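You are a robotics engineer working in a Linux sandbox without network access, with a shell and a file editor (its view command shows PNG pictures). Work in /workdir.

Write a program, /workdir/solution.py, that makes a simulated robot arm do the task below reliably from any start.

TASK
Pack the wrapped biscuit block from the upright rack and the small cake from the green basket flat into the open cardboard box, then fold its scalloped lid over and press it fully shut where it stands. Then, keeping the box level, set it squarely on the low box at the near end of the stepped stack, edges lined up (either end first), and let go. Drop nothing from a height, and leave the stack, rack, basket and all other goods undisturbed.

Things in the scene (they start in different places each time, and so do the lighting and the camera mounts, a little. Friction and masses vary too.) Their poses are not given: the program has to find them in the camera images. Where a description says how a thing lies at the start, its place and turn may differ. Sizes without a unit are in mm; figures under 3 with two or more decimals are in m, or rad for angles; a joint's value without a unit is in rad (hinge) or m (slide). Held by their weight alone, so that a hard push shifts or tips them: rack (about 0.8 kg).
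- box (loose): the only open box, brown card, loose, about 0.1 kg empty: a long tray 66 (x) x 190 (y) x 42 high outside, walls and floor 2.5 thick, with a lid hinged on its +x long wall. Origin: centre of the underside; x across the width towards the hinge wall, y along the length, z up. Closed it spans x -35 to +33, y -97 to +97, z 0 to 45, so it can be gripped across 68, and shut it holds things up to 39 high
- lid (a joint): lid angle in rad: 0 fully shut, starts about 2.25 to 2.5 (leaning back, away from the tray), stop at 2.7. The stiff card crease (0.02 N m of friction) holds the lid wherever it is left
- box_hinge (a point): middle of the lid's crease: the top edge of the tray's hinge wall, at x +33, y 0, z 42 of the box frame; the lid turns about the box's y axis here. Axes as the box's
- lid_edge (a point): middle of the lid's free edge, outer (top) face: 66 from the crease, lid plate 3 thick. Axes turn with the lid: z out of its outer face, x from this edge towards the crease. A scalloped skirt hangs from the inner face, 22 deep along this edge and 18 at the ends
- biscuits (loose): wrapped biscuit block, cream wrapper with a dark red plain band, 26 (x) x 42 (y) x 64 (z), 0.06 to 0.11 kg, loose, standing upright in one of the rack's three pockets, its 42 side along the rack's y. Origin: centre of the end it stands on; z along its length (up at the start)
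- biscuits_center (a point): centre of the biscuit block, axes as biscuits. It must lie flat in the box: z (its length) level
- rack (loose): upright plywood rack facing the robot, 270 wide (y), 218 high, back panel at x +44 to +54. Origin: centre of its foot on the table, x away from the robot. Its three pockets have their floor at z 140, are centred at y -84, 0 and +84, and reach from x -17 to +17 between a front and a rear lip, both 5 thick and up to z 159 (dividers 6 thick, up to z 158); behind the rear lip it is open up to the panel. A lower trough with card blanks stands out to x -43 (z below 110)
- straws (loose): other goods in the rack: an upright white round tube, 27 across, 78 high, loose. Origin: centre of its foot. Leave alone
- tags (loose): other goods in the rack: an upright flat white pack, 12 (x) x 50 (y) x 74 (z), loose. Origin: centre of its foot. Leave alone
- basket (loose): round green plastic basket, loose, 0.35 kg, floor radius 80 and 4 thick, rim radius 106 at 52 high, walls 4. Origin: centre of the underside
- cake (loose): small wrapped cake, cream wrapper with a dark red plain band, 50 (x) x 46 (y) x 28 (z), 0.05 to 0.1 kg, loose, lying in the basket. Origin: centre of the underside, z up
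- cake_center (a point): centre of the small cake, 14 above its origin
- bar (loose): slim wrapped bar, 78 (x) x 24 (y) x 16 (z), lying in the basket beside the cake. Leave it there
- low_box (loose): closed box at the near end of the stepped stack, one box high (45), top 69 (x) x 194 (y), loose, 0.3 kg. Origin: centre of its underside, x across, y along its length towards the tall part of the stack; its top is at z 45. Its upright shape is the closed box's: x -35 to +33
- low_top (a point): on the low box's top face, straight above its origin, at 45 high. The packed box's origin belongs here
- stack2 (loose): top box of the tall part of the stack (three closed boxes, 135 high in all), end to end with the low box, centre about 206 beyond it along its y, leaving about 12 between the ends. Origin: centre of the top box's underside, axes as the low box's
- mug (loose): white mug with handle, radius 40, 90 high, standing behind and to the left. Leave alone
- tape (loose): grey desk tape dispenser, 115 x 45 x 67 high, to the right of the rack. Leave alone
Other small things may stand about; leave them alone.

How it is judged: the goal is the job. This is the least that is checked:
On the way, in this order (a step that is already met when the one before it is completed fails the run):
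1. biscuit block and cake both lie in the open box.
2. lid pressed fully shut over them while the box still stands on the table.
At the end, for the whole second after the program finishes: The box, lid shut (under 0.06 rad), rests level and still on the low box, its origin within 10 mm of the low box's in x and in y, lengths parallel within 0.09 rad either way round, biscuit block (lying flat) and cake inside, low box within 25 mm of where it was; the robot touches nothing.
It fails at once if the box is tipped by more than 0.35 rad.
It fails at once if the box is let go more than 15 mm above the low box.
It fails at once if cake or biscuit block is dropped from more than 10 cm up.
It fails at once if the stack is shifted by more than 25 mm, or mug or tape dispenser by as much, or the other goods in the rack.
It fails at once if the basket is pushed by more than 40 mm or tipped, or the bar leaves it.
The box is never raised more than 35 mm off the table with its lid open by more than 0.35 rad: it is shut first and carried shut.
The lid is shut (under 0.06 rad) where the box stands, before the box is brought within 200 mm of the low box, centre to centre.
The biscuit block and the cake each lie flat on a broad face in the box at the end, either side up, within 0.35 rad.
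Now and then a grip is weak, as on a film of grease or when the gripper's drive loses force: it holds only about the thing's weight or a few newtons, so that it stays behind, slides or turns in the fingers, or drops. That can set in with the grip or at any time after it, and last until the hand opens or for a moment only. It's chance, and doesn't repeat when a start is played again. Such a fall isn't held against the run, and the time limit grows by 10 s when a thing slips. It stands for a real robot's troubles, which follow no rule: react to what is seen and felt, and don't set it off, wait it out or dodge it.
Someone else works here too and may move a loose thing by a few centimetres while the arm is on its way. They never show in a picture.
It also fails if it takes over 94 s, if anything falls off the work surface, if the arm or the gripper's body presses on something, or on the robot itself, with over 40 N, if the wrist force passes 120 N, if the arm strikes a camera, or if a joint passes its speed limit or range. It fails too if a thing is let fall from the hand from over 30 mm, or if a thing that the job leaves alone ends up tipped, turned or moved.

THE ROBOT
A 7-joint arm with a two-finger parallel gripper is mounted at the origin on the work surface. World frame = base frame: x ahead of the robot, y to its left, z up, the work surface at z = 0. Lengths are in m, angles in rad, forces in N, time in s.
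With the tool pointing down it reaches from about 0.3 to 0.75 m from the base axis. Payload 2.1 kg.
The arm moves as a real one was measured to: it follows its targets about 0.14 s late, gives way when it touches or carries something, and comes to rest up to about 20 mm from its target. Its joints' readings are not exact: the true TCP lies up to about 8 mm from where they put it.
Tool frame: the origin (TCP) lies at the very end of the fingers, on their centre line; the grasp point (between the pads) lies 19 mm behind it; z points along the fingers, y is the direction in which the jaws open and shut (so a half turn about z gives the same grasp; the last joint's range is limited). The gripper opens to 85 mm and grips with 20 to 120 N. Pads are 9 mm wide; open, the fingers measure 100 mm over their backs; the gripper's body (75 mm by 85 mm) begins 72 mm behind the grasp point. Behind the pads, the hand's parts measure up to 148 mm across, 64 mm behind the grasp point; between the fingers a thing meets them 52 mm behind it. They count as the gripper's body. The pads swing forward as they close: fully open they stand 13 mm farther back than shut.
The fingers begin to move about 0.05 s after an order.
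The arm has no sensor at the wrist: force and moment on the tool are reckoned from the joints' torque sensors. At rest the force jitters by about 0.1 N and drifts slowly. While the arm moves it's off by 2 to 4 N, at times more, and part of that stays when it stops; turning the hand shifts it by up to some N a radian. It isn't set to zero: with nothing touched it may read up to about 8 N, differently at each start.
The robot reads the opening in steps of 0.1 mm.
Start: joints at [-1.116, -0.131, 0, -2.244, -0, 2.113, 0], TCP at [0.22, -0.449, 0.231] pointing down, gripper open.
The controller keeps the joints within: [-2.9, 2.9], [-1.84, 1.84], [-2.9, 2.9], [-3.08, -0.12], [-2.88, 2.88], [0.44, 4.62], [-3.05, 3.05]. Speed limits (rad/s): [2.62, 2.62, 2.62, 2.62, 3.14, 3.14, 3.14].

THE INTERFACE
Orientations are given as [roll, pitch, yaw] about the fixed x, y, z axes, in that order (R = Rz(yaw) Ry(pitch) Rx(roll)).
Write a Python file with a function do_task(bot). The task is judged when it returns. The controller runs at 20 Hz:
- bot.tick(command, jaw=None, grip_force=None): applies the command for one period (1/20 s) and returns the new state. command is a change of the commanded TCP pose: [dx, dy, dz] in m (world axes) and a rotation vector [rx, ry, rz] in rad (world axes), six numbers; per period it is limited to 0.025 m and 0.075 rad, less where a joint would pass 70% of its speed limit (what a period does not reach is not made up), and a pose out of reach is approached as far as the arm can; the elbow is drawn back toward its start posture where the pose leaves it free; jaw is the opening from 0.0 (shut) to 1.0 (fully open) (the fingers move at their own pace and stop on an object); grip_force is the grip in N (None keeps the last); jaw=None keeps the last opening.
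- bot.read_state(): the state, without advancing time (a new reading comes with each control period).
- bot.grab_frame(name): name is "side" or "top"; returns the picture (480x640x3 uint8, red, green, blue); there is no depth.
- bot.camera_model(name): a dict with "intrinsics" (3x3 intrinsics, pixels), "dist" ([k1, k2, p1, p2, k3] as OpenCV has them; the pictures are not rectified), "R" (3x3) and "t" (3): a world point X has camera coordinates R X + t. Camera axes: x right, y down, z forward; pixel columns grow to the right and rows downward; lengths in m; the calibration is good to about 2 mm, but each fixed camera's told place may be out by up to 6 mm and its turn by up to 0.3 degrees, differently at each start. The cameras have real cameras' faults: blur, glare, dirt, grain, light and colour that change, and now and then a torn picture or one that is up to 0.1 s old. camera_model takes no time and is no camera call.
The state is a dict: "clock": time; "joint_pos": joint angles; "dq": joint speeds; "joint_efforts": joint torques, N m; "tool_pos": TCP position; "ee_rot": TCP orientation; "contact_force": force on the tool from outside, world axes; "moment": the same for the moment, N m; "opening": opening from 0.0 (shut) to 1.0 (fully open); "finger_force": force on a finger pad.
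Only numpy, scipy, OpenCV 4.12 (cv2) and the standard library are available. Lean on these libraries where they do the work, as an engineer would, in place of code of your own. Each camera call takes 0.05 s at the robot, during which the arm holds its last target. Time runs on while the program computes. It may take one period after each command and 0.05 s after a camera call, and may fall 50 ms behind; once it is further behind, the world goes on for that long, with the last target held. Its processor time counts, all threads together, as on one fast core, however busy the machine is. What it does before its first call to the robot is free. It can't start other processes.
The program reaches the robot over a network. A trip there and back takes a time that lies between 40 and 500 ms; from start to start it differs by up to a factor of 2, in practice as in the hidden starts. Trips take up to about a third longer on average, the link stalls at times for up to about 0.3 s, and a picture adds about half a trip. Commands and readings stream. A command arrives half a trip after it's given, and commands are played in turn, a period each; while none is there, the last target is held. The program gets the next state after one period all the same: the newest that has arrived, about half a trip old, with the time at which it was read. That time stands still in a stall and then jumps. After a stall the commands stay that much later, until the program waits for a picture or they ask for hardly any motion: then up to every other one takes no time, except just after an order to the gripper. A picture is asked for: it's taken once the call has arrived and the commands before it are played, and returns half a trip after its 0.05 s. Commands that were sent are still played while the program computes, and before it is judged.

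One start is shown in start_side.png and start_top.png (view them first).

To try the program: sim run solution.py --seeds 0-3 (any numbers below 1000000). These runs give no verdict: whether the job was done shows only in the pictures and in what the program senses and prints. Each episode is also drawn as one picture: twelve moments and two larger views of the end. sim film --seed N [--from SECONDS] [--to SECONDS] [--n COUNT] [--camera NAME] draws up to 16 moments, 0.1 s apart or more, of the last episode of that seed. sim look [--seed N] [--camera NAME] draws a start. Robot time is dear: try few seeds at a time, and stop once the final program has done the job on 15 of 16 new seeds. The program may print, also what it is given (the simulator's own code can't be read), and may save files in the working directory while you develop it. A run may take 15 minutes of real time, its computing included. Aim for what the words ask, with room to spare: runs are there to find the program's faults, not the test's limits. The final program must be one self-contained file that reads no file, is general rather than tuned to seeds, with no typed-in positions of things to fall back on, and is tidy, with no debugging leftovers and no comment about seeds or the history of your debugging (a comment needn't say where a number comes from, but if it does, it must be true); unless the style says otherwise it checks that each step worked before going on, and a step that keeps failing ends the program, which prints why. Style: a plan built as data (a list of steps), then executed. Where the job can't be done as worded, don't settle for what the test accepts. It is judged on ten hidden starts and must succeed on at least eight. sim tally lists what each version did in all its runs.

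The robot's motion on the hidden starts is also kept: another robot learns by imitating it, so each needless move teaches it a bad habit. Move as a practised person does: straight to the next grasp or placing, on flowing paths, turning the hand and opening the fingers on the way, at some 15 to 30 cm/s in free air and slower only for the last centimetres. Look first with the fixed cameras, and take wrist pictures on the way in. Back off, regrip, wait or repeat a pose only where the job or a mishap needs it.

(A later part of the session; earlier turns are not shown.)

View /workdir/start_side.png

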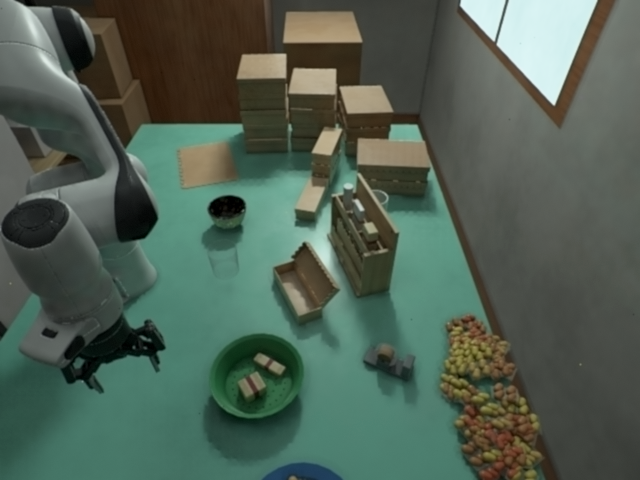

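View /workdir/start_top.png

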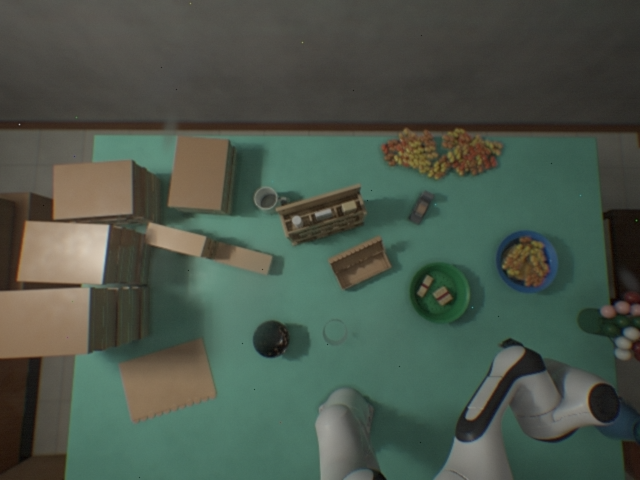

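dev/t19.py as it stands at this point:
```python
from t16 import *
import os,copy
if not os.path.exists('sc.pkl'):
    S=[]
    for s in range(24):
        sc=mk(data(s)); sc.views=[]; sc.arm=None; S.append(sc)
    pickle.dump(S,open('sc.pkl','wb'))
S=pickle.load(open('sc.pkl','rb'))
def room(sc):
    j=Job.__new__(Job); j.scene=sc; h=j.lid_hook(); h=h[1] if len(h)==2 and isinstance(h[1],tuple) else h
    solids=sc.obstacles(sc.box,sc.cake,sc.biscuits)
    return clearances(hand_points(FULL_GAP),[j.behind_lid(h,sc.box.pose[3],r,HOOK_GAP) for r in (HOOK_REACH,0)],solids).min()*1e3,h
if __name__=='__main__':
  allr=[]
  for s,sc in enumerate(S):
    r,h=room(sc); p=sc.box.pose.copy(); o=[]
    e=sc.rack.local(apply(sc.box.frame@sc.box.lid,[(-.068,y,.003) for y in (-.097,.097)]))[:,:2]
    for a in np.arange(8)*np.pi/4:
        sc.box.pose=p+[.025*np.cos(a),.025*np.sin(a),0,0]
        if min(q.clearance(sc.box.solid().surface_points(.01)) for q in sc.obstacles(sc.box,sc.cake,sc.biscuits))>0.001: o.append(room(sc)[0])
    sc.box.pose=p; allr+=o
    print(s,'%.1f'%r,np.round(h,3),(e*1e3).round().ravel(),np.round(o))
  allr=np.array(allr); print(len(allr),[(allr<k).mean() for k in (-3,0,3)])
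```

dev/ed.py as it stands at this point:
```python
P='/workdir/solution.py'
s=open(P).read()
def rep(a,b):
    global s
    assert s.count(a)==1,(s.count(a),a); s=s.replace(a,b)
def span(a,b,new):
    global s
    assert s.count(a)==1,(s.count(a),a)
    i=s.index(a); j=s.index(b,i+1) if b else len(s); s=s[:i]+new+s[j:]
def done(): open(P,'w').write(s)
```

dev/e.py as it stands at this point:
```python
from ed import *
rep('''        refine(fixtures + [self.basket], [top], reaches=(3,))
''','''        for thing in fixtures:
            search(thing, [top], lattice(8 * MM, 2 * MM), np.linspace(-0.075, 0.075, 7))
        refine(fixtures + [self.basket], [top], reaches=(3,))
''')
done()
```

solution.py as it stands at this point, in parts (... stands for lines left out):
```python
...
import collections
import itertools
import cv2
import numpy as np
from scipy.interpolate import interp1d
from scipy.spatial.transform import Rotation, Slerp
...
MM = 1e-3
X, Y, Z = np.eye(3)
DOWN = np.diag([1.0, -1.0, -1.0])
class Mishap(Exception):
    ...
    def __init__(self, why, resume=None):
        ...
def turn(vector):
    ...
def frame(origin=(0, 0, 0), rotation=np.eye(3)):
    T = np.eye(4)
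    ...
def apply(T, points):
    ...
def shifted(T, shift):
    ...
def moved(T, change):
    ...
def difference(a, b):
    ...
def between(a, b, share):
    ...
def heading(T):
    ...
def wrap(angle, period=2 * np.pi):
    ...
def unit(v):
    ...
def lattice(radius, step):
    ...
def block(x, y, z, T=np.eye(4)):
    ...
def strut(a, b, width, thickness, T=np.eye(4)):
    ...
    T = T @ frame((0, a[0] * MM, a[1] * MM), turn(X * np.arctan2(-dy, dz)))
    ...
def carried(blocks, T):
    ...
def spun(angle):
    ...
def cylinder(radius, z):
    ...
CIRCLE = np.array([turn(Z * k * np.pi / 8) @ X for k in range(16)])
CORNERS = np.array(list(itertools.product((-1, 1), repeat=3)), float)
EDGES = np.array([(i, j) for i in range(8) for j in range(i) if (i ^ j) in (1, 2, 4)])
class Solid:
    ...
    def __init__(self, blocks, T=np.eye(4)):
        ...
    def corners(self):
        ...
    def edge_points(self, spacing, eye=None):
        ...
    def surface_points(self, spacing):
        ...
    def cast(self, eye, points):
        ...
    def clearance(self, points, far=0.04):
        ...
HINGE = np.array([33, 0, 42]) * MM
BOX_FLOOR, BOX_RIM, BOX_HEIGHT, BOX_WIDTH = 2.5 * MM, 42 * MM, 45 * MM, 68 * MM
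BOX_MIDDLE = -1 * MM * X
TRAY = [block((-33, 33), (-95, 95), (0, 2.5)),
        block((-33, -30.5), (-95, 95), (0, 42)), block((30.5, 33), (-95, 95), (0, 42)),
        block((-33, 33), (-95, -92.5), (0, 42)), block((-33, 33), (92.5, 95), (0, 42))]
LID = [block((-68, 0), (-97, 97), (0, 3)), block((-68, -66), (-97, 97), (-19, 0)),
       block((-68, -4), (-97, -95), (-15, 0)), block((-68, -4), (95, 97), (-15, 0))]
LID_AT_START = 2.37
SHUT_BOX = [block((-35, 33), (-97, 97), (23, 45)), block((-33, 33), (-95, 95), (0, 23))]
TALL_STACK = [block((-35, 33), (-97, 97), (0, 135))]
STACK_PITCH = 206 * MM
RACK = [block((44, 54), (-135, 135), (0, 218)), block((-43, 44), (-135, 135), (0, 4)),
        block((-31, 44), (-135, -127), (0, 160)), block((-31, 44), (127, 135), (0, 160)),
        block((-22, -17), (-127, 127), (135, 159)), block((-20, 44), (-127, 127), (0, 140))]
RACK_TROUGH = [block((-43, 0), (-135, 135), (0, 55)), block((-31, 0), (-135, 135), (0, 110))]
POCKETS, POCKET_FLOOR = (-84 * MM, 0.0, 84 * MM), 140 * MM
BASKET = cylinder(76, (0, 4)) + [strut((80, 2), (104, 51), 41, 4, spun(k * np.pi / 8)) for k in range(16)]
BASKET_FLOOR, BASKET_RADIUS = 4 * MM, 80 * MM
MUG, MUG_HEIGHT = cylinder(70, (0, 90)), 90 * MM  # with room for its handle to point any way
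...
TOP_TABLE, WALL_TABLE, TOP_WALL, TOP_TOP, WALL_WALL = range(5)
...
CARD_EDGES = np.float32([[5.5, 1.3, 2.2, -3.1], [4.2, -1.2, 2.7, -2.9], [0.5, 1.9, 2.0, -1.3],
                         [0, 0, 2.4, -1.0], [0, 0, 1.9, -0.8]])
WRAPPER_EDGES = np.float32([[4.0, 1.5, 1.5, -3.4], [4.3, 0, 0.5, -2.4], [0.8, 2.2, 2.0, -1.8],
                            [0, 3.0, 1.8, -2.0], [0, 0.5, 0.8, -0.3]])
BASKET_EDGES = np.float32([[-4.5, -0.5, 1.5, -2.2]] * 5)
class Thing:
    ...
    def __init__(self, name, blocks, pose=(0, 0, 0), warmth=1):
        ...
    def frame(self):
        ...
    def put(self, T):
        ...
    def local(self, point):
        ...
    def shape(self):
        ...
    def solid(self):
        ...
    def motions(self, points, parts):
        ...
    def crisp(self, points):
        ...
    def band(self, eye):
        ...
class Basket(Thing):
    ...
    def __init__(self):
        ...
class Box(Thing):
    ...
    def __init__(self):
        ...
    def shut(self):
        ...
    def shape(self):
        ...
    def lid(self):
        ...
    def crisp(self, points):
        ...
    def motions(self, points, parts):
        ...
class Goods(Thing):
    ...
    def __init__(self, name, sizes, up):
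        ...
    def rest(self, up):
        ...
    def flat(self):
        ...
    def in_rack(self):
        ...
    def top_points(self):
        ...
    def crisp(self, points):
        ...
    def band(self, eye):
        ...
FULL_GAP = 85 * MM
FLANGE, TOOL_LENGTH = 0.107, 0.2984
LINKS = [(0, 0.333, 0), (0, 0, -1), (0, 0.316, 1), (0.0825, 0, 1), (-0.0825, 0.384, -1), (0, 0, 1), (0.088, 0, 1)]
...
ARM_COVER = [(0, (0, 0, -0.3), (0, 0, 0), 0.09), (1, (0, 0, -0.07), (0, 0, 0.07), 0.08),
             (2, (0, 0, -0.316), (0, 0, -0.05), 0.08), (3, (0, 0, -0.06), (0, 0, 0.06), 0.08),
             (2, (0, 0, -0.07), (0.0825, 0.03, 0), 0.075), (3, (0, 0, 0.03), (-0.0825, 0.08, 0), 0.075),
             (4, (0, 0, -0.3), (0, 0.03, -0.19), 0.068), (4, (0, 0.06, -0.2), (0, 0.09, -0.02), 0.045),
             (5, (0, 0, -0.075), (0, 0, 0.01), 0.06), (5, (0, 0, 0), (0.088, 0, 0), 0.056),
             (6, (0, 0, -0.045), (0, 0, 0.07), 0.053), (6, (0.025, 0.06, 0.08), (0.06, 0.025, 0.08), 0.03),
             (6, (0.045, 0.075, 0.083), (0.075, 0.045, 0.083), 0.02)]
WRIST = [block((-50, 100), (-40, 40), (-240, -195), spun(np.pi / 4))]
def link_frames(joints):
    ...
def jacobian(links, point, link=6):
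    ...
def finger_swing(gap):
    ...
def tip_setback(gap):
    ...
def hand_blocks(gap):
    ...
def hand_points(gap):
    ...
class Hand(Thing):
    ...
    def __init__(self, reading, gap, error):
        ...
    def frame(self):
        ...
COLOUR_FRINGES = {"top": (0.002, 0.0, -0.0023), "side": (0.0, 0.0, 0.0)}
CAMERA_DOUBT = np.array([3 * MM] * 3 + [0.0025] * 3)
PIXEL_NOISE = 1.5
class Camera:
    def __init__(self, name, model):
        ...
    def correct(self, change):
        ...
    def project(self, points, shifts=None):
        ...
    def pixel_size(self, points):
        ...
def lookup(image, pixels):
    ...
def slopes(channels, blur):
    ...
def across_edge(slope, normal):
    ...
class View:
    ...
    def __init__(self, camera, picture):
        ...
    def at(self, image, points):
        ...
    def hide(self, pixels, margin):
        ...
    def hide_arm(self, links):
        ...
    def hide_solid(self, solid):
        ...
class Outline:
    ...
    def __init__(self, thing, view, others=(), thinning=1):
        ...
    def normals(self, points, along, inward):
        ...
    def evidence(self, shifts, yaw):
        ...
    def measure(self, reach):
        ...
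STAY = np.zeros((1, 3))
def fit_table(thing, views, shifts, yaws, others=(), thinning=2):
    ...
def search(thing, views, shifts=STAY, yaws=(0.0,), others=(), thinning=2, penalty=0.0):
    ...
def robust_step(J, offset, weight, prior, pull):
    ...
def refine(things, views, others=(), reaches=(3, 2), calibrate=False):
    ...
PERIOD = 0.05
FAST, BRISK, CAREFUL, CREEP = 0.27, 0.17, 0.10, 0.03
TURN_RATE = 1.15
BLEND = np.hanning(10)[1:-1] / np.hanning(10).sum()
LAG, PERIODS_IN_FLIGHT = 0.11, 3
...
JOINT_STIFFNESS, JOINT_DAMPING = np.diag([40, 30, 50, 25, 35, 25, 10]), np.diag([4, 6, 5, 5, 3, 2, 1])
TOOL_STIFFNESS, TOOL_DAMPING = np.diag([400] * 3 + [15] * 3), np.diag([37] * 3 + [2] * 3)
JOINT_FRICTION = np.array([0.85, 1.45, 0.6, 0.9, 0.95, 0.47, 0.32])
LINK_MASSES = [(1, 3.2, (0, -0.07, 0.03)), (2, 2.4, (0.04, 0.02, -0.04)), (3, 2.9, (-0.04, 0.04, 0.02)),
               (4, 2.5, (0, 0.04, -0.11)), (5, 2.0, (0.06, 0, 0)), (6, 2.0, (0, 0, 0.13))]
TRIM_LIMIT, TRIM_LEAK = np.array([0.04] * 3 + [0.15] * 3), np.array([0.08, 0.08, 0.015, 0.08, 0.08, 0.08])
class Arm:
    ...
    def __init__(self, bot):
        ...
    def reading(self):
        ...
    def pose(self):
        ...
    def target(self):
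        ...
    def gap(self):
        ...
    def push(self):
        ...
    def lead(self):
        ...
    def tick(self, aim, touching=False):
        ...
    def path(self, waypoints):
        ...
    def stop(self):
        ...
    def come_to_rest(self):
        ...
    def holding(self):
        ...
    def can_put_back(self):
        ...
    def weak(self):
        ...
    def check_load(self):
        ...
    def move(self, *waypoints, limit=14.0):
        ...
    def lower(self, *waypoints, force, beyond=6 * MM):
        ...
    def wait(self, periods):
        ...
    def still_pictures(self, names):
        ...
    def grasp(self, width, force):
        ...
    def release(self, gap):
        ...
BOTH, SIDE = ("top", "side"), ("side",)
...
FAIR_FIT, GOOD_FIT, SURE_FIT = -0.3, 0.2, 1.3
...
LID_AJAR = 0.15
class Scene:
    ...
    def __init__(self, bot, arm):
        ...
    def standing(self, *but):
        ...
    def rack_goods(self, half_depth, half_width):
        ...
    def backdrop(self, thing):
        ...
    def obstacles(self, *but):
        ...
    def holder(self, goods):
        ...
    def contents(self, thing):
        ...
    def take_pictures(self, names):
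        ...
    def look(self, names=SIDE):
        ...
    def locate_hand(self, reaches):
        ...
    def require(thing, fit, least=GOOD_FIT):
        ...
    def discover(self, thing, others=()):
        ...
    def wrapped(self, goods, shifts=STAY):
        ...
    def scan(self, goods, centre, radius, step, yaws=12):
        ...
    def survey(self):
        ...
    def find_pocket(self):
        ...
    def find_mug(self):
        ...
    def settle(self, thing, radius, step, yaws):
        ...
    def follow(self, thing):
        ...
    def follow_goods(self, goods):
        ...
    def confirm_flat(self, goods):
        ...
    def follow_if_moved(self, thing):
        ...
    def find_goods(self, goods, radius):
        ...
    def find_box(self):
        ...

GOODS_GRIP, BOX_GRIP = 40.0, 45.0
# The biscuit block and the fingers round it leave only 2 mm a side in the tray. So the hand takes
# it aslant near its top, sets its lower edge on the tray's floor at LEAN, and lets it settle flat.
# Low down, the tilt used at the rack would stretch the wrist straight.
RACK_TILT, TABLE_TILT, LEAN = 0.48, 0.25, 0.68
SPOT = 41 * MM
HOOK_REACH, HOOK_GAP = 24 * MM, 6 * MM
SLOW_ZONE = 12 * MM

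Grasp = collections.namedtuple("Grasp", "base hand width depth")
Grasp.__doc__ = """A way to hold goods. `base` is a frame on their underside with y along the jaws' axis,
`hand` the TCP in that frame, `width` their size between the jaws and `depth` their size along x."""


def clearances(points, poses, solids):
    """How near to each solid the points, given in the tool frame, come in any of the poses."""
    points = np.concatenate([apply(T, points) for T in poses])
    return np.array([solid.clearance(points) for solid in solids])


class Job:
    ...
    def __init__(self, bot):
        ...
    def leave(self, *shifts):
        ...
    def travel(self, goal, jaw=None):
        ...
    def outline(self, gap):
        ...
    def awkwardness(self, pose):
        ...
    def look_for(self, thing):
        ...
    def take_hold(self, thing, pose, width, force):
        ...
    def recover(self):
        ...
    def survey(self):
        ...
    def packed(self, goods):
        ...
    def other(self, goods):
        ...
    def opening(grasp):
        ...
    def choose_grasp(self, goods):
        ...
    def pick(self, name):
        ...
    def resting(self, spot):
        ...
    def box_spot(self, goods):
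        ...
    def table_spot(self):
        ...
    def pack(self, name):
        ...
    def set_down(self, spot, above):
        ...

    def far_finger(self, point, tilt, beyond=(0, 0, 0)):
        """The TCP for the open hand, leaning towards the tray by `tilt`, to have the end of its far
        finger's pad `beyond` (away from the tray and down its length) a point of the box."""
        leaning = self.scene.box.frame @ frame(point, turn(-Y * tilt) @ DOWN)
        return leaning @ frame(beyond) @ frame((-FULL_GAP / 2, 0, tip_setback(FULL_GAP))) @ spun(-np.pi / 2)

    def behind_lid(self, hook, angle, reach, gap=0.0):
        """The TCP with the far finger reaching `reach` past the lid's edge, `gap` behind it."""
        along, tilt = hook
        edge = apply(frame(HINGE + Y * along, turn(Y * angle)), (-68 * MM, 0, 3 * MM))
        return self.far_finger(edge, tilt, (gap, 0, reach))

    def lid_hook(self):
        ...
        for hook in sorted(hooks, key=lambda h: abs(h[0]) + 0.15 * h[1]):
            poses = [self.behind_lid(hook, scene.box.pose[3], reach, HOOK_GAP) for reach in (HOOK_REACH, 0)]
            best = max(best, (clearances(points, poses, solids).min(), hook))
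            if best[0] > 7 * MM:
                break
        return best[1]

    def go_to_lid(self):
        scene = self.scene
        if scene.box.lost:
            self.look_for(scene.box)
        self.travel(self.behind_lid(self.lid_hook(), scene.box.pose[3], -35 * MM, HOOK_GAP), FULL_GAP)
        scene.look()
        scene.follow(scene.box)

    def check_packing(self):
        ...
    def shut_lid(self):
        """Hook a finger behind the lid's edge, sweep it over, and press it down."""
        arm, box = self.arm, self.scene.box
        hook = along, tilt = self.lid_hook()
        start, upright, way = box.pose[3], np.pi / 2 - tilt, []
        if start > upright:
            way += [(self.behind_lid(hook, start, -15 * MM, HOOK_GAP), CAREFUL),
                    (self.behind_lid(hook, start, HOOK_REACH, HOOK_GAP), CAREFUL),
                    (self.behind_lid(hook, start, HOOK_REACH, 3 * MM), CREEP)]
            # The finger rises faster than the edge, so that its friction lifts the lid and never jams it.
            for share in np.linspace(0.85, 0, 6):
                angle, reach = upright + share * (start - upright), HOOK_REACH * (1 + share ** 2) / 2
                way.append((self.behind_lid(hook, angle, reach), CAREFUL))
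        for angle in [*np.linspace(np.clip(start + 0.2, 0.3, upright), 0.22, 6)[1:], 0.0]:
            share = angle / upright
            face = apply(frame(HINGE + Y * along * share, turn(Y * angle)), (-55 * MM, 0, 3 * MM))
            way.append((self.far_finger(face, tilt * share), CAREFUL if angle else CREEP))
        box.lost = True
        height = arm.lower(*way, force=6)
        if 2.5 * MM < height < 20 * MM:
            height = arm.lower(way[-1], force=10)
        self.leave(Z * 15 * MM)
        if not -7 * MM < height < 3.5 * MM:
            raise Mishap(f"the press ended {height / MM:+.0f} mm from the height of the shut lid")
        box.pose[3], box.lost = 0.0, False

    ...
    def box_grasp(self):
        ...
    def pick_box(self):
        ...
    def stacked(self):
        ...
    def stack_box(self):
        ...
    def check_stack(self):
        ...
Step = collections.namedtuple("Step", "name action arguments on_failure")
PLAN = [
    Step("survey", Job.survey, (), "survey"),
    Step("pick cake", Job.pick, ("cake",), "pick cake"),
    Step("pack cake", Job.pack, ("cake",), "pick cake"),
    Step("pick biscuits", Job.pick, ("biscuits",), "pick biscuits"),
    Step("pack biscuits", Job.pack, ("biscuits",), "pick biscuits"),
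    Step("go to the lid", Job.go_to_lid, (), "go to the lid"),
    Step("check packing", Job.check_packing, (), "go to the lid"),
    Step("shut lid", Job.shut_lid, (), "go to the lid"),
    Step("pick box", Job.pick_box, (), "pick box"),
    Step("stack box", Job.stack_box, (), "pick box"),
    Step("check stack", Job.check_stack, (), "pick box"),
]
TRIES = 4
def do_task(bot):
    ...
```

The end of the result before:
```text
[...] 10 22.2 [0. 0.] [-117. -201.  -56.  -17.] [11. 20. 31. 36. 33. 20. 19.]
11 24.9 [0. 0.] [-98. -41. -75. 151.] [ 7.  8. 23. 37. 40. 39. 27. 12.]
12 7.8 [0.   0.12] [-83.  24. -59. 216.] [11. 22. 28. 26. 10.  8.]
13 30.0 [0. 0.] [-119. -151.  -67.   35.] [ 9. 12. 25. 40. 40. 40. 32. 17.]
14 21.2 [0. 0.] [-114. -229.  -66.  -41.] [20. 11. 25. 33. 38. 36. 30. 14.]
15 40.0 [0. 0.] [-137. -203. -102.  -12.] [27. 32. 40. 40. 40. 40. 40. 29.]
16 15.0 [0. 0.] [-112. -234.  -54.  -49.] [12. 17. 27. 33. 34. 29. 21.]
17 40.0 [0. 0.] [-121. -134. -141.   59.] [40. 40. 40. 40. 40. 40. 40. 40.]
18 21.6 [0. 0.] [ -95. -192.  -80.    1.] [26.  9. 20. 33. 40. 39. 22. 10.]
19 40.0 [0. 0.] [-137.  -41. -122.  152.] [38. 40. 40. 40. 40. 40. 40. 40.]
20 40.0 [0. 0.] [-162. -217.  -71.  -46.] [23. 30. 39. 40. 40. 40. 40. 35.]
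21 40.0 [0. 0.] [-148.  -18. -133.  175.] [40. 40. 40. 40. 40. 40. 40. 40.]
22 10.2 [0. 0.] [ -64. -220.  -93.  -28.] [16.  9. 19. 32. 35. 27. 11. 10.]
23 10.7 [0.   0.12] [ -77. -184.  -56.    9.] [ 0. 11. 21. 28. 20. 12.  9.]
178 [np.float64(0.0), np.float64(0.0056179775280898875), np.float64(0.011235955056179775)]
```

```bash
cd /workdir/dev && export OMP_NUM_THREADS=1 OPENBLAS_NUM_THREADS=1 && cat > t20.py <<'E'
from t19 import *
A=[]
for s,sc in enumerate(S):
    j=Job.__new__(Job); j.scene=sc; h=j.lid_hook(); cam=sc.cameras['top']; im=data(s)['top'][0]; im=np.clip(im*(200/np.percentile(im,95)),0,255).astype(np.uint8)
    c=cam.project(sc.box.frame[:3,3]+[.04,-.04,0]).astype(int); k=2.4; x0,y0=c-(66,62); im=zoom(im[y0:y0+125,x0:x0+132],k)
    T=j.behind_lid(h,sc.box.pose[3],HOOK_REACH,HOOK_GAP); P=j.far_finger((-.022,0,.045),0)
    for p,col in ((apply(T,(0,.046,-.013)),(255,0,0)),(apply(T,(0,-.046,-.013)),(255,0,0)),(apply(P,(0,.046,-.013)),(0,0,255)),(apply(P,(0,-.046,-.013)),(0,0,255))):
        q=(cam.project(p)-(x0,y0))*k; cv2.circle(im,tuple(q.astype(int).tolist()),3,col,-1); cv2.circle(im,tuple(q.astype(int).tolist()),int(.03/cam.pixel_size(p)*k),col,1)
    cv2.putText(im,str(s),(3,15),0,.5,(255,255,0),2); A.append(im)
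save('a',grid(A,6))
E
python3 t20.py
```

View /workdir/pics/a.png

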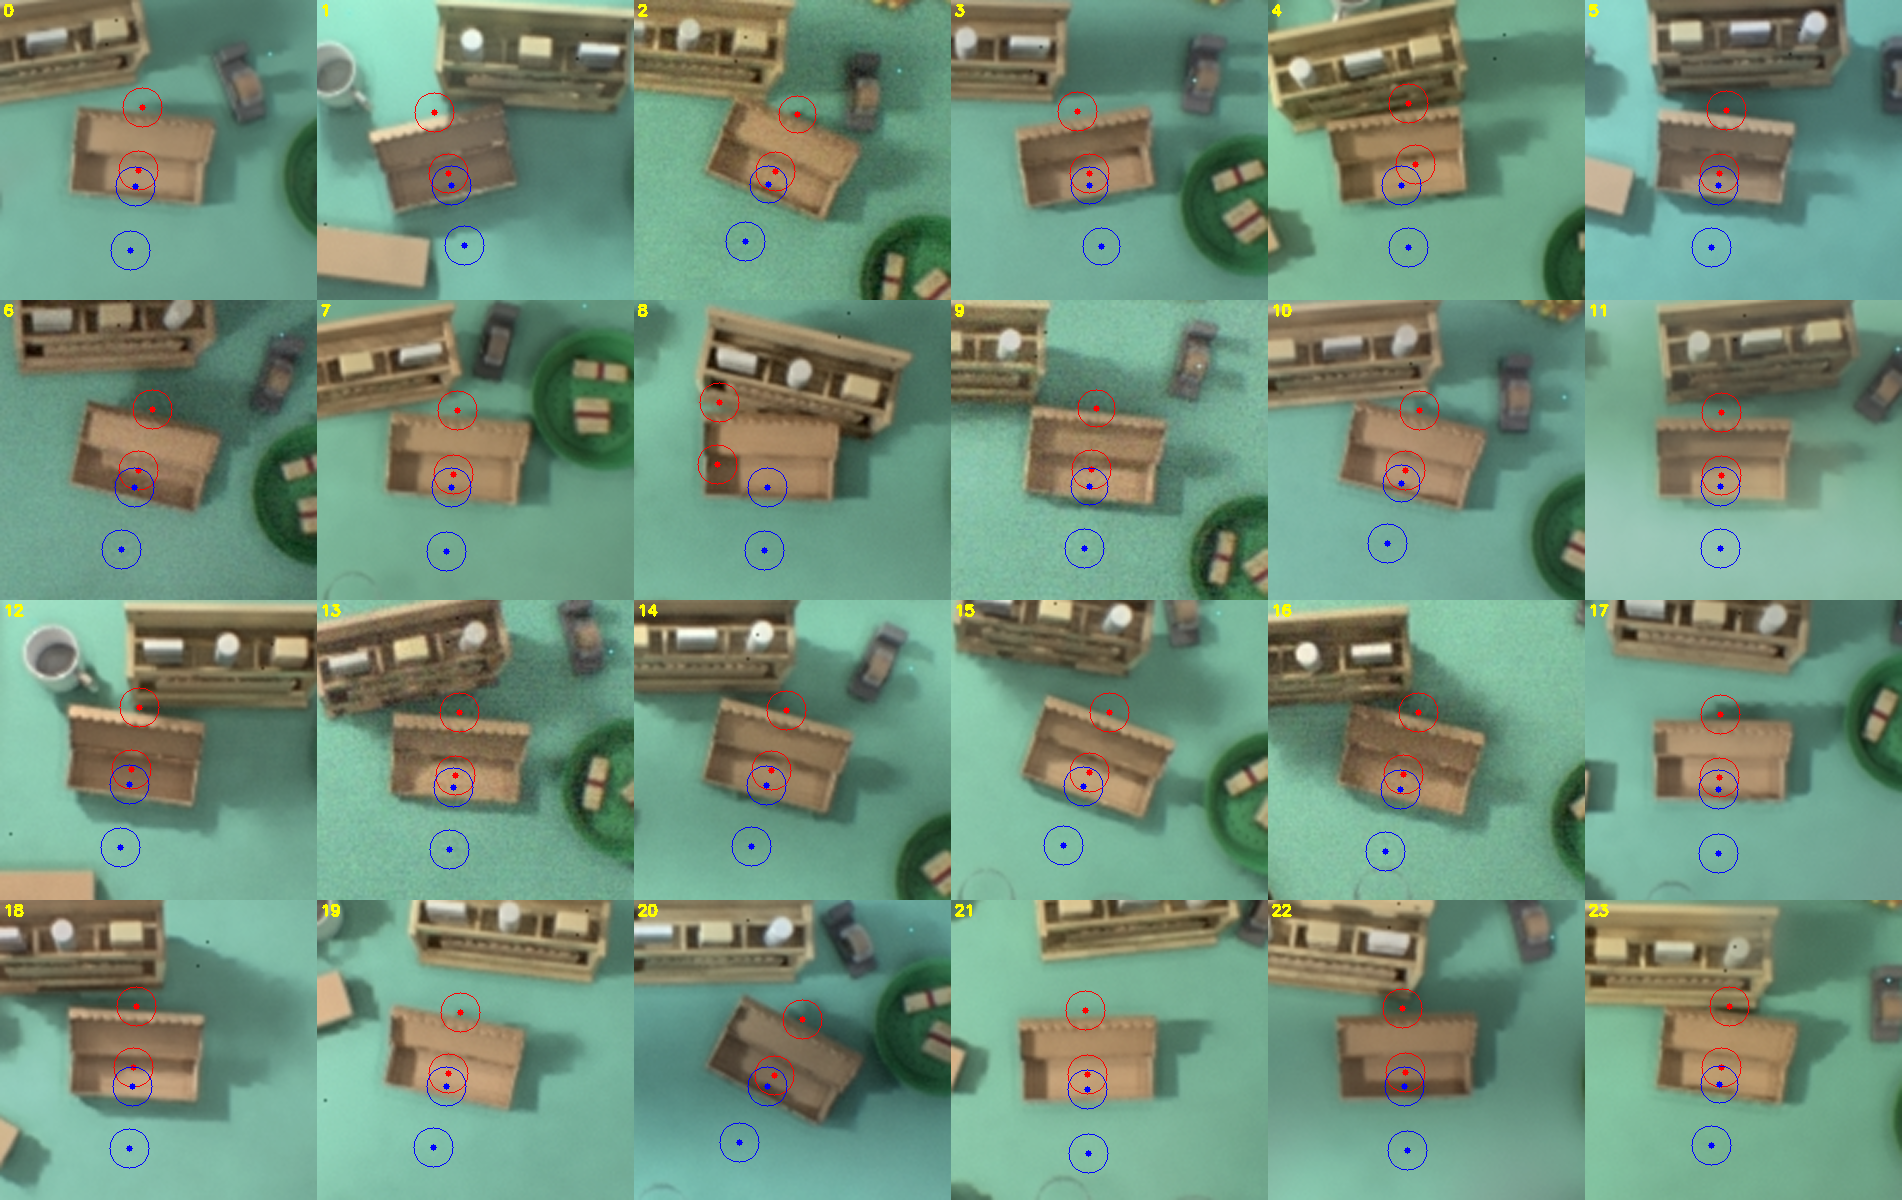

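```bash
cd /workdir/dev && export OMP_NUM_THREADS=1 OPENBLAS_NUM_THREADS=1 && cat > t21.py <<'E'
from t19 import *
A=[]
for s in (16,15,2,9):
  sc=S[s]
  for n in BOTH:
    cam=sc.cameras[n]; im=data(s)[n][0]; im=np.clip(im*(200/np.percentile(im,95)),0,255).astype(np.uint8)
    c=cam.project(np.array([.27,.04,.04])).astype(int); k=5; x0,y0=c-(48,48); im=zoom(im[y0:y0+96,x0:x0+96],k)
    for z in (0,.07):
        for p in CIRCLE*.037+[.25,.04,z]: cv2.circle(im,tuple(((cam.project(p)-(x0,y0)+.5)*k).astype(int).tolist()),2,(255,0,0),-1)
    A.append(im)
save('a',grid(A,4))
E
python3 t21.py
```

View /workdir/pics/a.png

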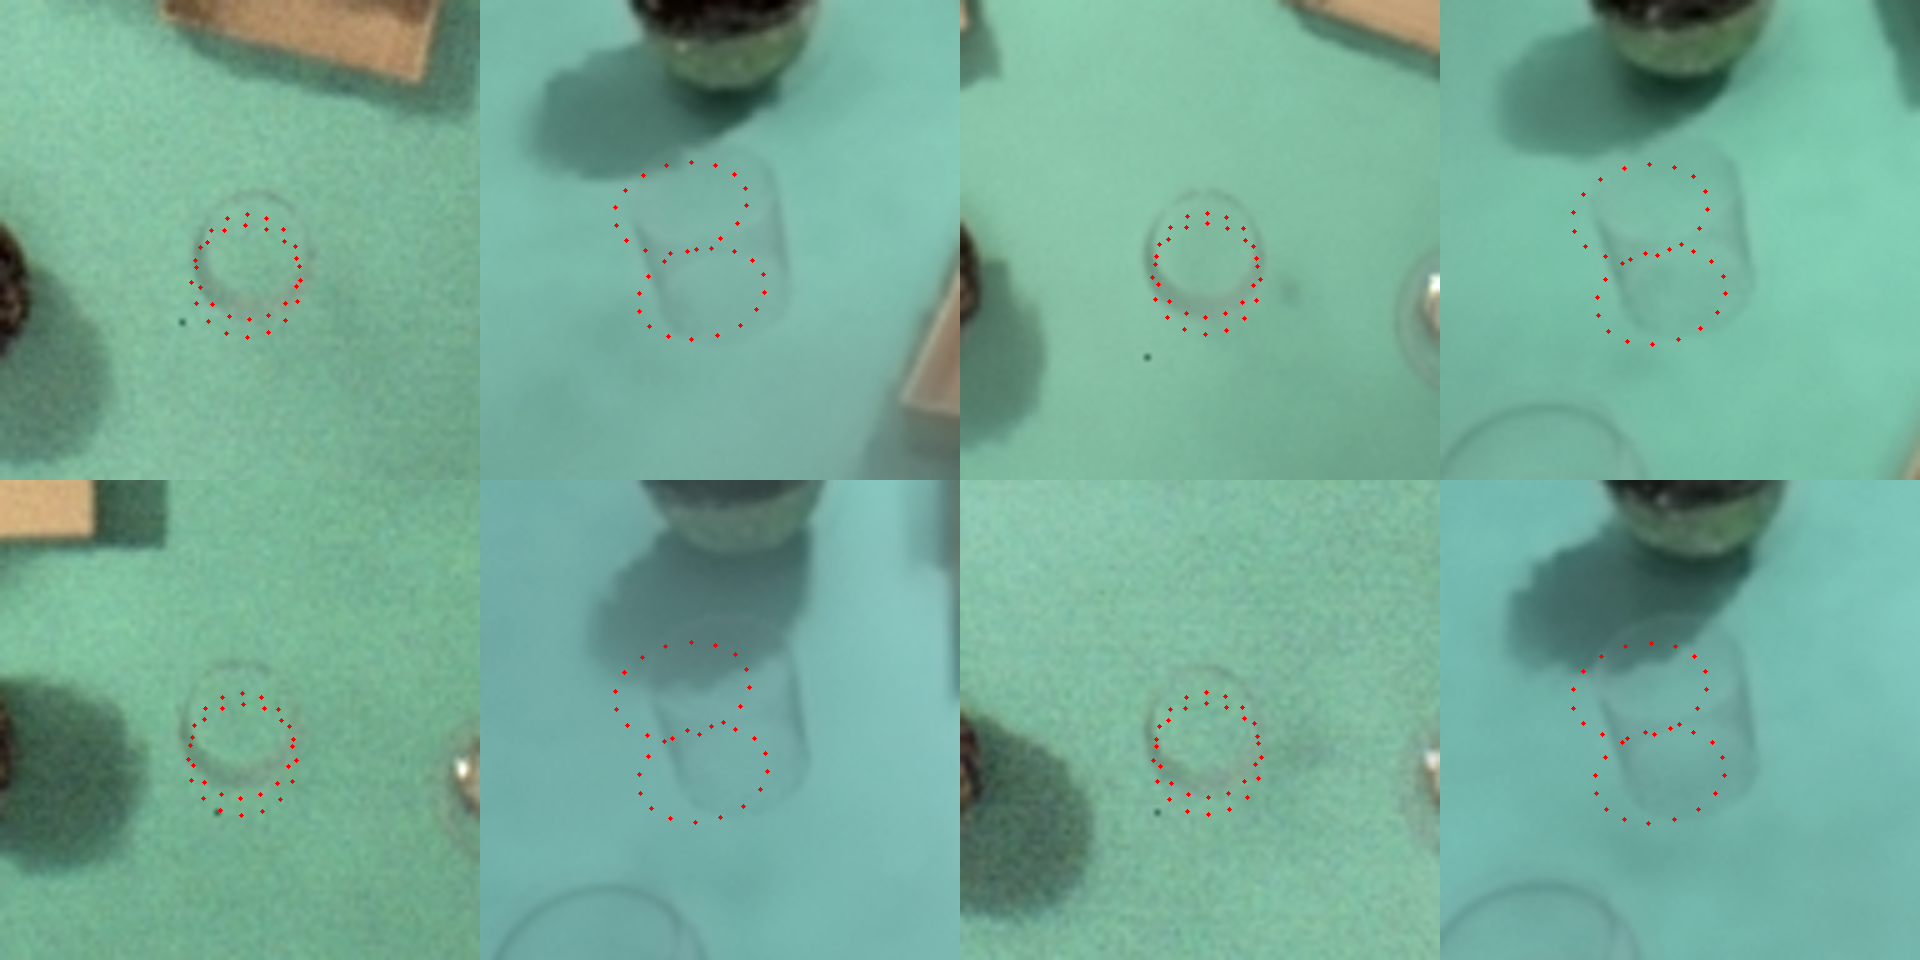

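```bash
cd /workdir/dev && export OMP_NUM_THREADS=1 OPENBLAS_NUM_THREADS=1 && cat > e.py <<'E'
from ed import *
rep('HOOK_REACH, HOOK_GAP = 24 * MM, 6 * MM\n','HOOK_REACH = 24 * MM\n')
rep('''`hand` the TCP in that frame, `width` their size between the jaws and `depth` their size along x."""
''','''`hand` the TCP in that frame, `width` their size between the jaws and `depth` their size along x."""
Hook = collections.namedtuple("Hook", "along tilt gap")
Hook.__doc__ = """A way to get a finger behind the lid: where along it, the hand's tilt, and the gap to its edge."""
''')
span('''    def behind_lid(self, hook''','''    def go_to_lid''','''    def behind_lid(self, hook, angle, reach):
        """The TCP with the far finger reaching `reach` past the edge of the lid at `angle`."""
        edge = apply(frame(HINGE + Y * hook.along, turn(Y * angle)), (-68 * MM, 0, 3 * MM))
        return self.far_finger(edge, hook.tilt, (hook.gap, 0, reach))

    def choose_hook(self):
        """As near the lid's middle, as upright and as clear of its edge as the rack leaves room for."""
        scene, points = self.scene, hand_points(FULL_GAP)
        solids, best = scene.obstacles(scene.box, scene.cake, scene.biscuits), (-np.inf, None)
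        hooks = itertools.starmap(Hook, itertools.product(np.linspace(-75, 75, 7) * MM, (0, 0.12, 0.24), (8 * MM, 6 * MM)))
        for hook in sorted(hooks, key=lambda h: abs(h.along) + 0.15 * h.tilt - 5 * h.gap):
            poses = [self.behind_lid(hook, scene.box.pose[3], reach) for reach in (HOOK_REACH, 0)]
            best = max(best, (clearances(points, poses, solids).min(), hook))
            if best[0] > 7 * MM:
                break
        return best[1]

''')
rep('self.behind_lid(self.lid_hook(), scene.box.pose[3], -35 * MM, HOOK_GAP)','self.behind_lid(self.choose_hook(), scene.box.pose[3], -35 * MM)')
span('''        hook = along, tilt = self.lid_hook()''','''        box.lost = True
        height''','''        hook = self.choose_hook()
        start, upright, way = box.pose[3], np.pi / 2 - hook.tilt, []
        if start > upright:
            way += [(self.behind_lid(hook, start, -15 * MM), CAREFUL),
                    (self.behind_lid(hook, start, HOOK_REACH), CAREFUL),
                    (self.behind_lid(hook._replace(gap=hook.gap - 3 * MM), start, HOOK_REACH), CREEP)]
            # The finger rises faster than the edge, so that its friction lifts the lid and never jams it.
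            for share in np.linspace(0.85, 0, 6):
                angle, reach = upright + share * (start - upright), HOOK_REACH * (1 + share ** 2) / 2
                way.append((self.behind_lid(hook._replace(gap=0), angle, reach), CAREFUL))
        # Pressing near the lid's middle keeps the other finger close to the box.
        for angle in [*np.linspace(np.clip(start + 0.2, 0.35, upright), 0.3, 6)[1:], 0.0]:
            share = angle / upright
            lid = frame(HINGE + Y * hook.along * share, turn(Y * angle))
            face = apply(lid, (-(38 + 17 * share) * MM, 0, 3 * MM))
            way.append((self.far_finger(face, hook.tilt * share), CAREFUL if angle else CREEP))
''')
rep('if 2.5 * MM < height < 20 * MM:','if 2 * MM < height < 20 * MM:')
rep('-7 * MM < height < 3.5 * MM','-7 * MM < height < 3 * MM')
done()
E
python3 e.py; cd ..; awk 'length>120{print FILENAME":"FNR": "length}' solution.py; python3 -m pyflakes solution.py 2>/dev/null; python3 - <<'E'
import re,collections
t=open('/workdir/solution.py').read()
c=collections.Counter(re.findall(r'[A-Za-z_]\w+',t))
names=set(re.findall(r'def (\w+)',t))|set(re.findall(r'\b[A-Z][A-Z_]{2,}\b',t))
print([n for n in names if c[n]<2])
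E
sed -n 600,830p solution.py
```

```text
solution.py:953: 129
solution.py:1007: 125
solution.py:1008: 123
solution.py:1304: 134
solution.py:1357: 123
solution.py:1430: 121
solution.py:1463: 124
['INTER_LINEAR', 'FAIR', 'do_task', 'TOP_TABLE', 'SURE', 'GOOD', 'BORDER_REPLICATE']
def refine(things, views, others=(), reaches=(3, 2), calibrate=False):
    """Fit the things' poses, and if asked the cameras' mounts, to the edges in the views."""
    cameras = [view.camera for view in views if calibrate]
    starts = np.cumsum([0] + [len(thing.pose) for thing in things] + [6] * len(cameras))
    prior = np.diag(np.concatenate([thing.doubt for thing in things] + [CAMERA_DOUBT] * len(cameras)) ** -2.0)
    for reach in reaches:
        rows, solids = [], {thing: thing.solid() for thing in things if thing.warmth > 0}
        for (i, thing), (k, view) in itertools.product(enumerate(things), enumerate(views, len(things))):
            outline = Outline(thing, view, [s for t, s in solids.items() if t is not thing] + list(others))
            offset, weight, gain = outline.measure(reach)
            J = np.zeros((len(gain), len(prior)))
            J[:, starts[i]:starts[i + 1]] = np.einsum("nkj,nj->nk", thing.motions(outline.points, outline.parts), gain)
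            if calibrate:
                J[:, starts[k]:starts[k + 1]] = -np.c_[gain, np.cross(outline.points - view.camera.eye, gain)]
            rows.append((J, offset, weight))
        pull = np.concatenate([np.zeros(starts[len(things)])] + [-camera.correction for camera in cameras])
        steps = np.split(robust_step(*map(np.concatenate, zip(*rows)), prior, pull)[0], starts[1:])
        for thing, step in zip(things, steps):
            thing.pose += step
        for camera, step in zip(cameras, steps[len(things):]):
            camera.correct(step)


# ------------------------------------------------------------------ the arm

PERIOD = 0.05
FAST, BRISK, CAREFUL, CREEP = 0.27, 0.17, 0.10, 0.03
TURN_RATE = 1.15
BLEND = np.hanning(10)[1:-1] / np.hanning(10).sum()
LAG, PERIODS_IN_FLIGHT = 0.11, 3
# A model of the arm's soft controller and joint friction, in line with its recorded motion.
JOINT_STIFFNESS, JOINT_DAMPING = np.diag([40, 30, 50, 25, 35, 25, 10]), np.diag([4, 6, 5, 5, 3, 2, 1])
TOOL_STIFFNESS, TOOL_DAMPING = np.diag([400] * 3 + [15] * 3), np.diag([37] * 3 + [2] * 3)
JOINT_FRICTION = np.array([0.85, 1.45, 0.6, 0.9, 0.95, 0.47, 0.32])
LINK_MASSES = [(1, 3.2, (0, -0.07, 0.03)), (2, 2.4, (0.04, 0.02, -0.04)), (3, 2.9, (-0.04, 0.04, 0.02)),
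               (4, 2.5, (0, 0.04, -0.11)), (5, 2.0, (0.06, 0, 0)), (6, 2.0, (0, 0, 0.13))]
TRIM_LIMIT, TRIM_LEAK = np.array([0.04] * 3 + [0.15] * 3), np.array([0.08, 0.08, 0.015, 0.08, 0.08, 0.08])


class Arm:
    """Follows blended paths. Poses given to it are where the cameras should see the TCP."""

    def __init__(self, bot):
        self.bot, self.state = bot, bot.read_state()
        self.error = np.zeros(3)
        self.aim = self.sent = self.reading
        self.track = collections.deque([self.aim] * 12, 12)
        self.stalled, self.backlog = False, 0
        self.velocity, self.miss, self.trim = np.zeros((3, 6))
        self.joint_velocity, self.friction = np.zeros((2, 7))
        self.free_force = np.array(self.state["contact_force"])
        self.jaw, self.grip_force = FULL_GAP, 40.0
        self.held_gap, self.taken_at = None, None

    @property
    def reading(self):
        return frame(self.state["tool_pos"], Rotation.from_euler("xyz", self.state["ee_rot"]).as_matrix())

    @property
    def pose(self):
        return shifted(self.reading, self.error)

    @property
    def target(self):
        return shifted(self.aim, self.error)

    @property
    def gap(self):
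        return self.state["opening"] * FULL_GAP

    @property
    def push(self):
        """The force on the tool beyond its slowly drifting reading in free air."""
        return self.state["contact_force"] - self.free_force

    def lead(self):
        """How far the command must lead the aim for all joints to follow it LAG late."""
        links = link_frames(self.state["joint_pos"])
        J, flange = jacobian(links, Z * TOOL_LENGTH), jacobian(links, Z * FLANGE)
        inverse = J.T @ np.linalg.inv(J @ J.T + 9e-4 * np.eye(6))
        speed = inverse @ self.velocity
        acceleration, self.joint_velocity = (speed - self.joint_velocity) / PERIOD, speed
        self.friction = np.clip(self.friction + (speed + 2.5 * inverse @ self.miss) * PERIOD / 0.002, -1, 1)
        torque = JOINT_FRICTION * self.friction + 0.08 * acceleration
        torque += (JOINT_DAMPING + flange.T @ TOOL_DAMPING @ flange) @ speed
        for link, mass, centre in LINK_MASSES:
            lever = jacobian(links, centre, link)[:3]
            torque += mass * lever.T @ lever @ acceleration
        return J @ np.linalg.solve(JOINT_STIFFNESS + flange.T @ TOOL_STIFFNESS @ flange, torque) - LAG * self.velocity

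    def tick(self, aim, touching=False):
        """One period towards `aim`, as the joints read it. While touching, height is not corrected."""
        ease = PERIOD / (PERIOD + LAG)
        self.velocity += ease * (difference(aim, self.aim) / PERIOD - self.velocity)
        self.aim = aim
        step = difference(moved(aim, self.lead() + self.trim + 0.35 * self.miss), self.sent)
        for part, limit in ((step[:3], 0.024), (step[3:], 0.072)):
            part *= min(1, limit / (np.linalg.norm(part) + 1e-12))
        self.sent = moved(self.sent, step)
        clock = self.state["clock"]
        self.state = self.bot.tick(step, jaw=self.jaw / FULL_GAP, grip_force=self.grip_force)
        self.track.append(between(self.track[-1], aim, ease))
        periods = (self.state["clock"] - clock) / PERIOD
        if self.stalled:
            # After a stall of the link, commands are played that much later until the next picture.
            self.backlog = min(max(self.backlog, round(periods) - 1), 8)
        self.stalled = periods < 0.3
        if self.stalled:
            return
        self.free_force += np.clip(self.push, -0.22, 0.22)
        late = PERIODS_IN_FLIGHT + self.backlog
        self.miss = difference(self.track[-late], self.reading)
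        pace = difference(self.track[-late], self.track[-late - 1])
        for miss, v, slow, most in ((self.miss[:3], pace[:3], 0.003, 0.008), (self.miss[3:], pace[3:], 0.01, 0.03)):
            # At speed, an error along the path is mostly the network's delay.
            miss[:] = np.clip(miss - v * (v @ miss) / (v @ v + slow ** 2), -most, most)
        self.miss[2] *= not touching
        haste = min(1, np.linalg.norm(pace[:3]) / 0.012 + np.linalg.norm(pace[3:]) / 0.05)
        self.trim = np.clip(self.trim * (1 - TRIM_LEAK * haste) + 0.06 * self.miss, -TRIM_LIMIT, TRIM_LIMIT)

    def path(self, waypoints):
        """(aim, jaw) for each period, through (pose, speed[, jaw]) waypoints with rounded corners."""
        poses, times, jaws = [self.aim], [0.0], [self.jaw]
        for pose, speed, *jaw in waypoints:
            poses.append(shifted(pose, -self.error))
            shift, rotation = np.linalg.norm(difference(poses[-1], poses[-2]).reshape(2, 3), axis=1)
            times.append(times[-1] + max(shift / speed, rotation / TURN_RATE, 1e-3))
            jaws += jaw or jaws[-1:]
        poses, half = np.array(poses), len(BLEND) // 2
        clock = np.clip(np.arange(2 - len(BLEND), times[-1] / PERIOD + len(BLEND)) * PERIOD, 0, times[-1])
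        sharp = np.concatenate([Slerp(times, Rotation.from_matrix(poses[:, :3, :3]))(clock).as_matrix(),
                                interp1d(times, poses[:, :3, 3:], axis=0)(clock)], 2)
        smooth = np.lib.stride_tricks.sliding_window_view(sharp, len(BLEND), 0) @ BLEND
        rotations = Rotation.from_matrix(smooth[:, :, :3]).as_matrix()
        legs = np.searchsorted(times, clock[half - 1:])
        return [(frame(T[:, 3], R), jaws[leg]) for T, R, leg in zip(smooth, rotations, legs)]

    def stop(self):
        """Stay where the hand is."""
        self.aim = self.reading
        self.come_to_rest()

    def come_to_rest(self):
        self.track.extend([self.aim] * len(self.track))
        self.velocity[:] = self.joint_velocity[:] = self.miss[:] = 0

    @property
    def holding(self):
        return self.held_gap is not None and self.gap > self.held_gap - 8 * MM

    @property
    def can_put_back(self):
        """Whether the hand is still above the place where it took hold."""
        return self.taken_at is not None and np.linalg.norm((self.aim - self.taken_at)[:2, 3]) < 15 * MM

    @property
    def weak(self):
        return self.state["finger_force"] < 0.5 * self.grip_force

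    def check_load(self):
        """A grip that weakens on the way is carried on with: the goal is then the nearest support."""
        if not self.can_put_back:
            self.taken_at = None
        if self.held_gap is not None and (not self.holding or self.weak and self.can_put_back):
            raise Mishap("the grip is weak" if self.holding else "it slipped out of the fingers")

    def move(self, *waypoints, limit=14.0):
        """Follow the waypoints, and stop if a force over `limit` resists for two periods."""
        resisted = 0
        for aim, self.jaw in self.path(waypoints):
            self.tick(aim)
            self.check_load()
            resisted = resisted + 1 if np.linalg.norm(self.push) > limit and self.push @ self.velocity[:3] < 0 else 0
            if resisted == 2:
                self.stop()
                raise Mishap("the hand bumped into something")

    def lower(self, *waypoints, force, beyond=6 * MM):
        """Follow the waypoints down to a surface at the last one and press on it with `force`.
        Returns how far above that waypoint the hand came to rest."""
        goal = waypoints[-1][0]
        path = self.path(waypoints + ((shifted(goal, -Z * beyond * (1 + force / 8)), CREEP),))
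        for count in itertools.count():
            aim, self.jaw = path[min(count, len(path) - 1)]
            self.tick(aim, touching=self.push[2] > 2.5 or self.target[2, 3] < goal[2, 3])
            self.check_load()
            if self.push[2] > force or count > len(path) + 2 + self.backlog and not self.stalled:
                break
        self.stop()
        return self.pose[2, 3] - goal[2, 3]

    def wait(self, periods):
        for _ in range(periods):
            self.tick(self.aim)

    def still_pictures(self, names):
        self.wait(2)
        pictures = [self.bot.grab_frame(name) for name in names]
        self.state = self.bot.read_state()
        self.stalled, self.backlog = False, 0
        shift, rotation = np.linalg.norm(difference(self.aim, self.reading).reshape(2, 3), axis=1)
        if shift > 14 * MM or rotation > 0.045:
            # Near a singular pose the controller cuts commands short. Start afresh from here.
            self.aim, self.trim = self.reading, np.clip(self.trim, -0.004, 0.004)
            self.sent = moved(self.aim, self.lead() + self.trim)
        self.come_to_rest()
        return pictures

    def grasp(self, width, force):
        """Close the fingers until they stand still, and check that they hold something `width` wide."""
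        self.wait(2)
        self.jaw, self.grip_force, gaps = 0.0, force, [self.gap]
        for _ in range(30):
            self.tick(self.aim, touching=True)
            gaps += [] if self.stalled else [self.gap]
            if len(gaps) > 3 and gaps[-1] < gaps[0] - MM and gaps[-3] - gaps[-1] < 0.4 * MM:
                break
        if abs(self.gap - width) > 6 * MM:
            raise Mishap(f"the fingers closed to {self.gap / MM:.0f} mm, not {width / MM:.0f} mm")
        self.held_gap, self.taken_at = self.gap, self.aim

    def release(self, gap):
        self.jaw, self.held_gap, self.taken_at = min(gap, FULL_GAP), None, None
        for _ in range(24):
            self.tick(self.aim, touching=True)
            if self.gap > self.jaw - MM:
                break


# ------------------------------------------------------------------ the scene
```

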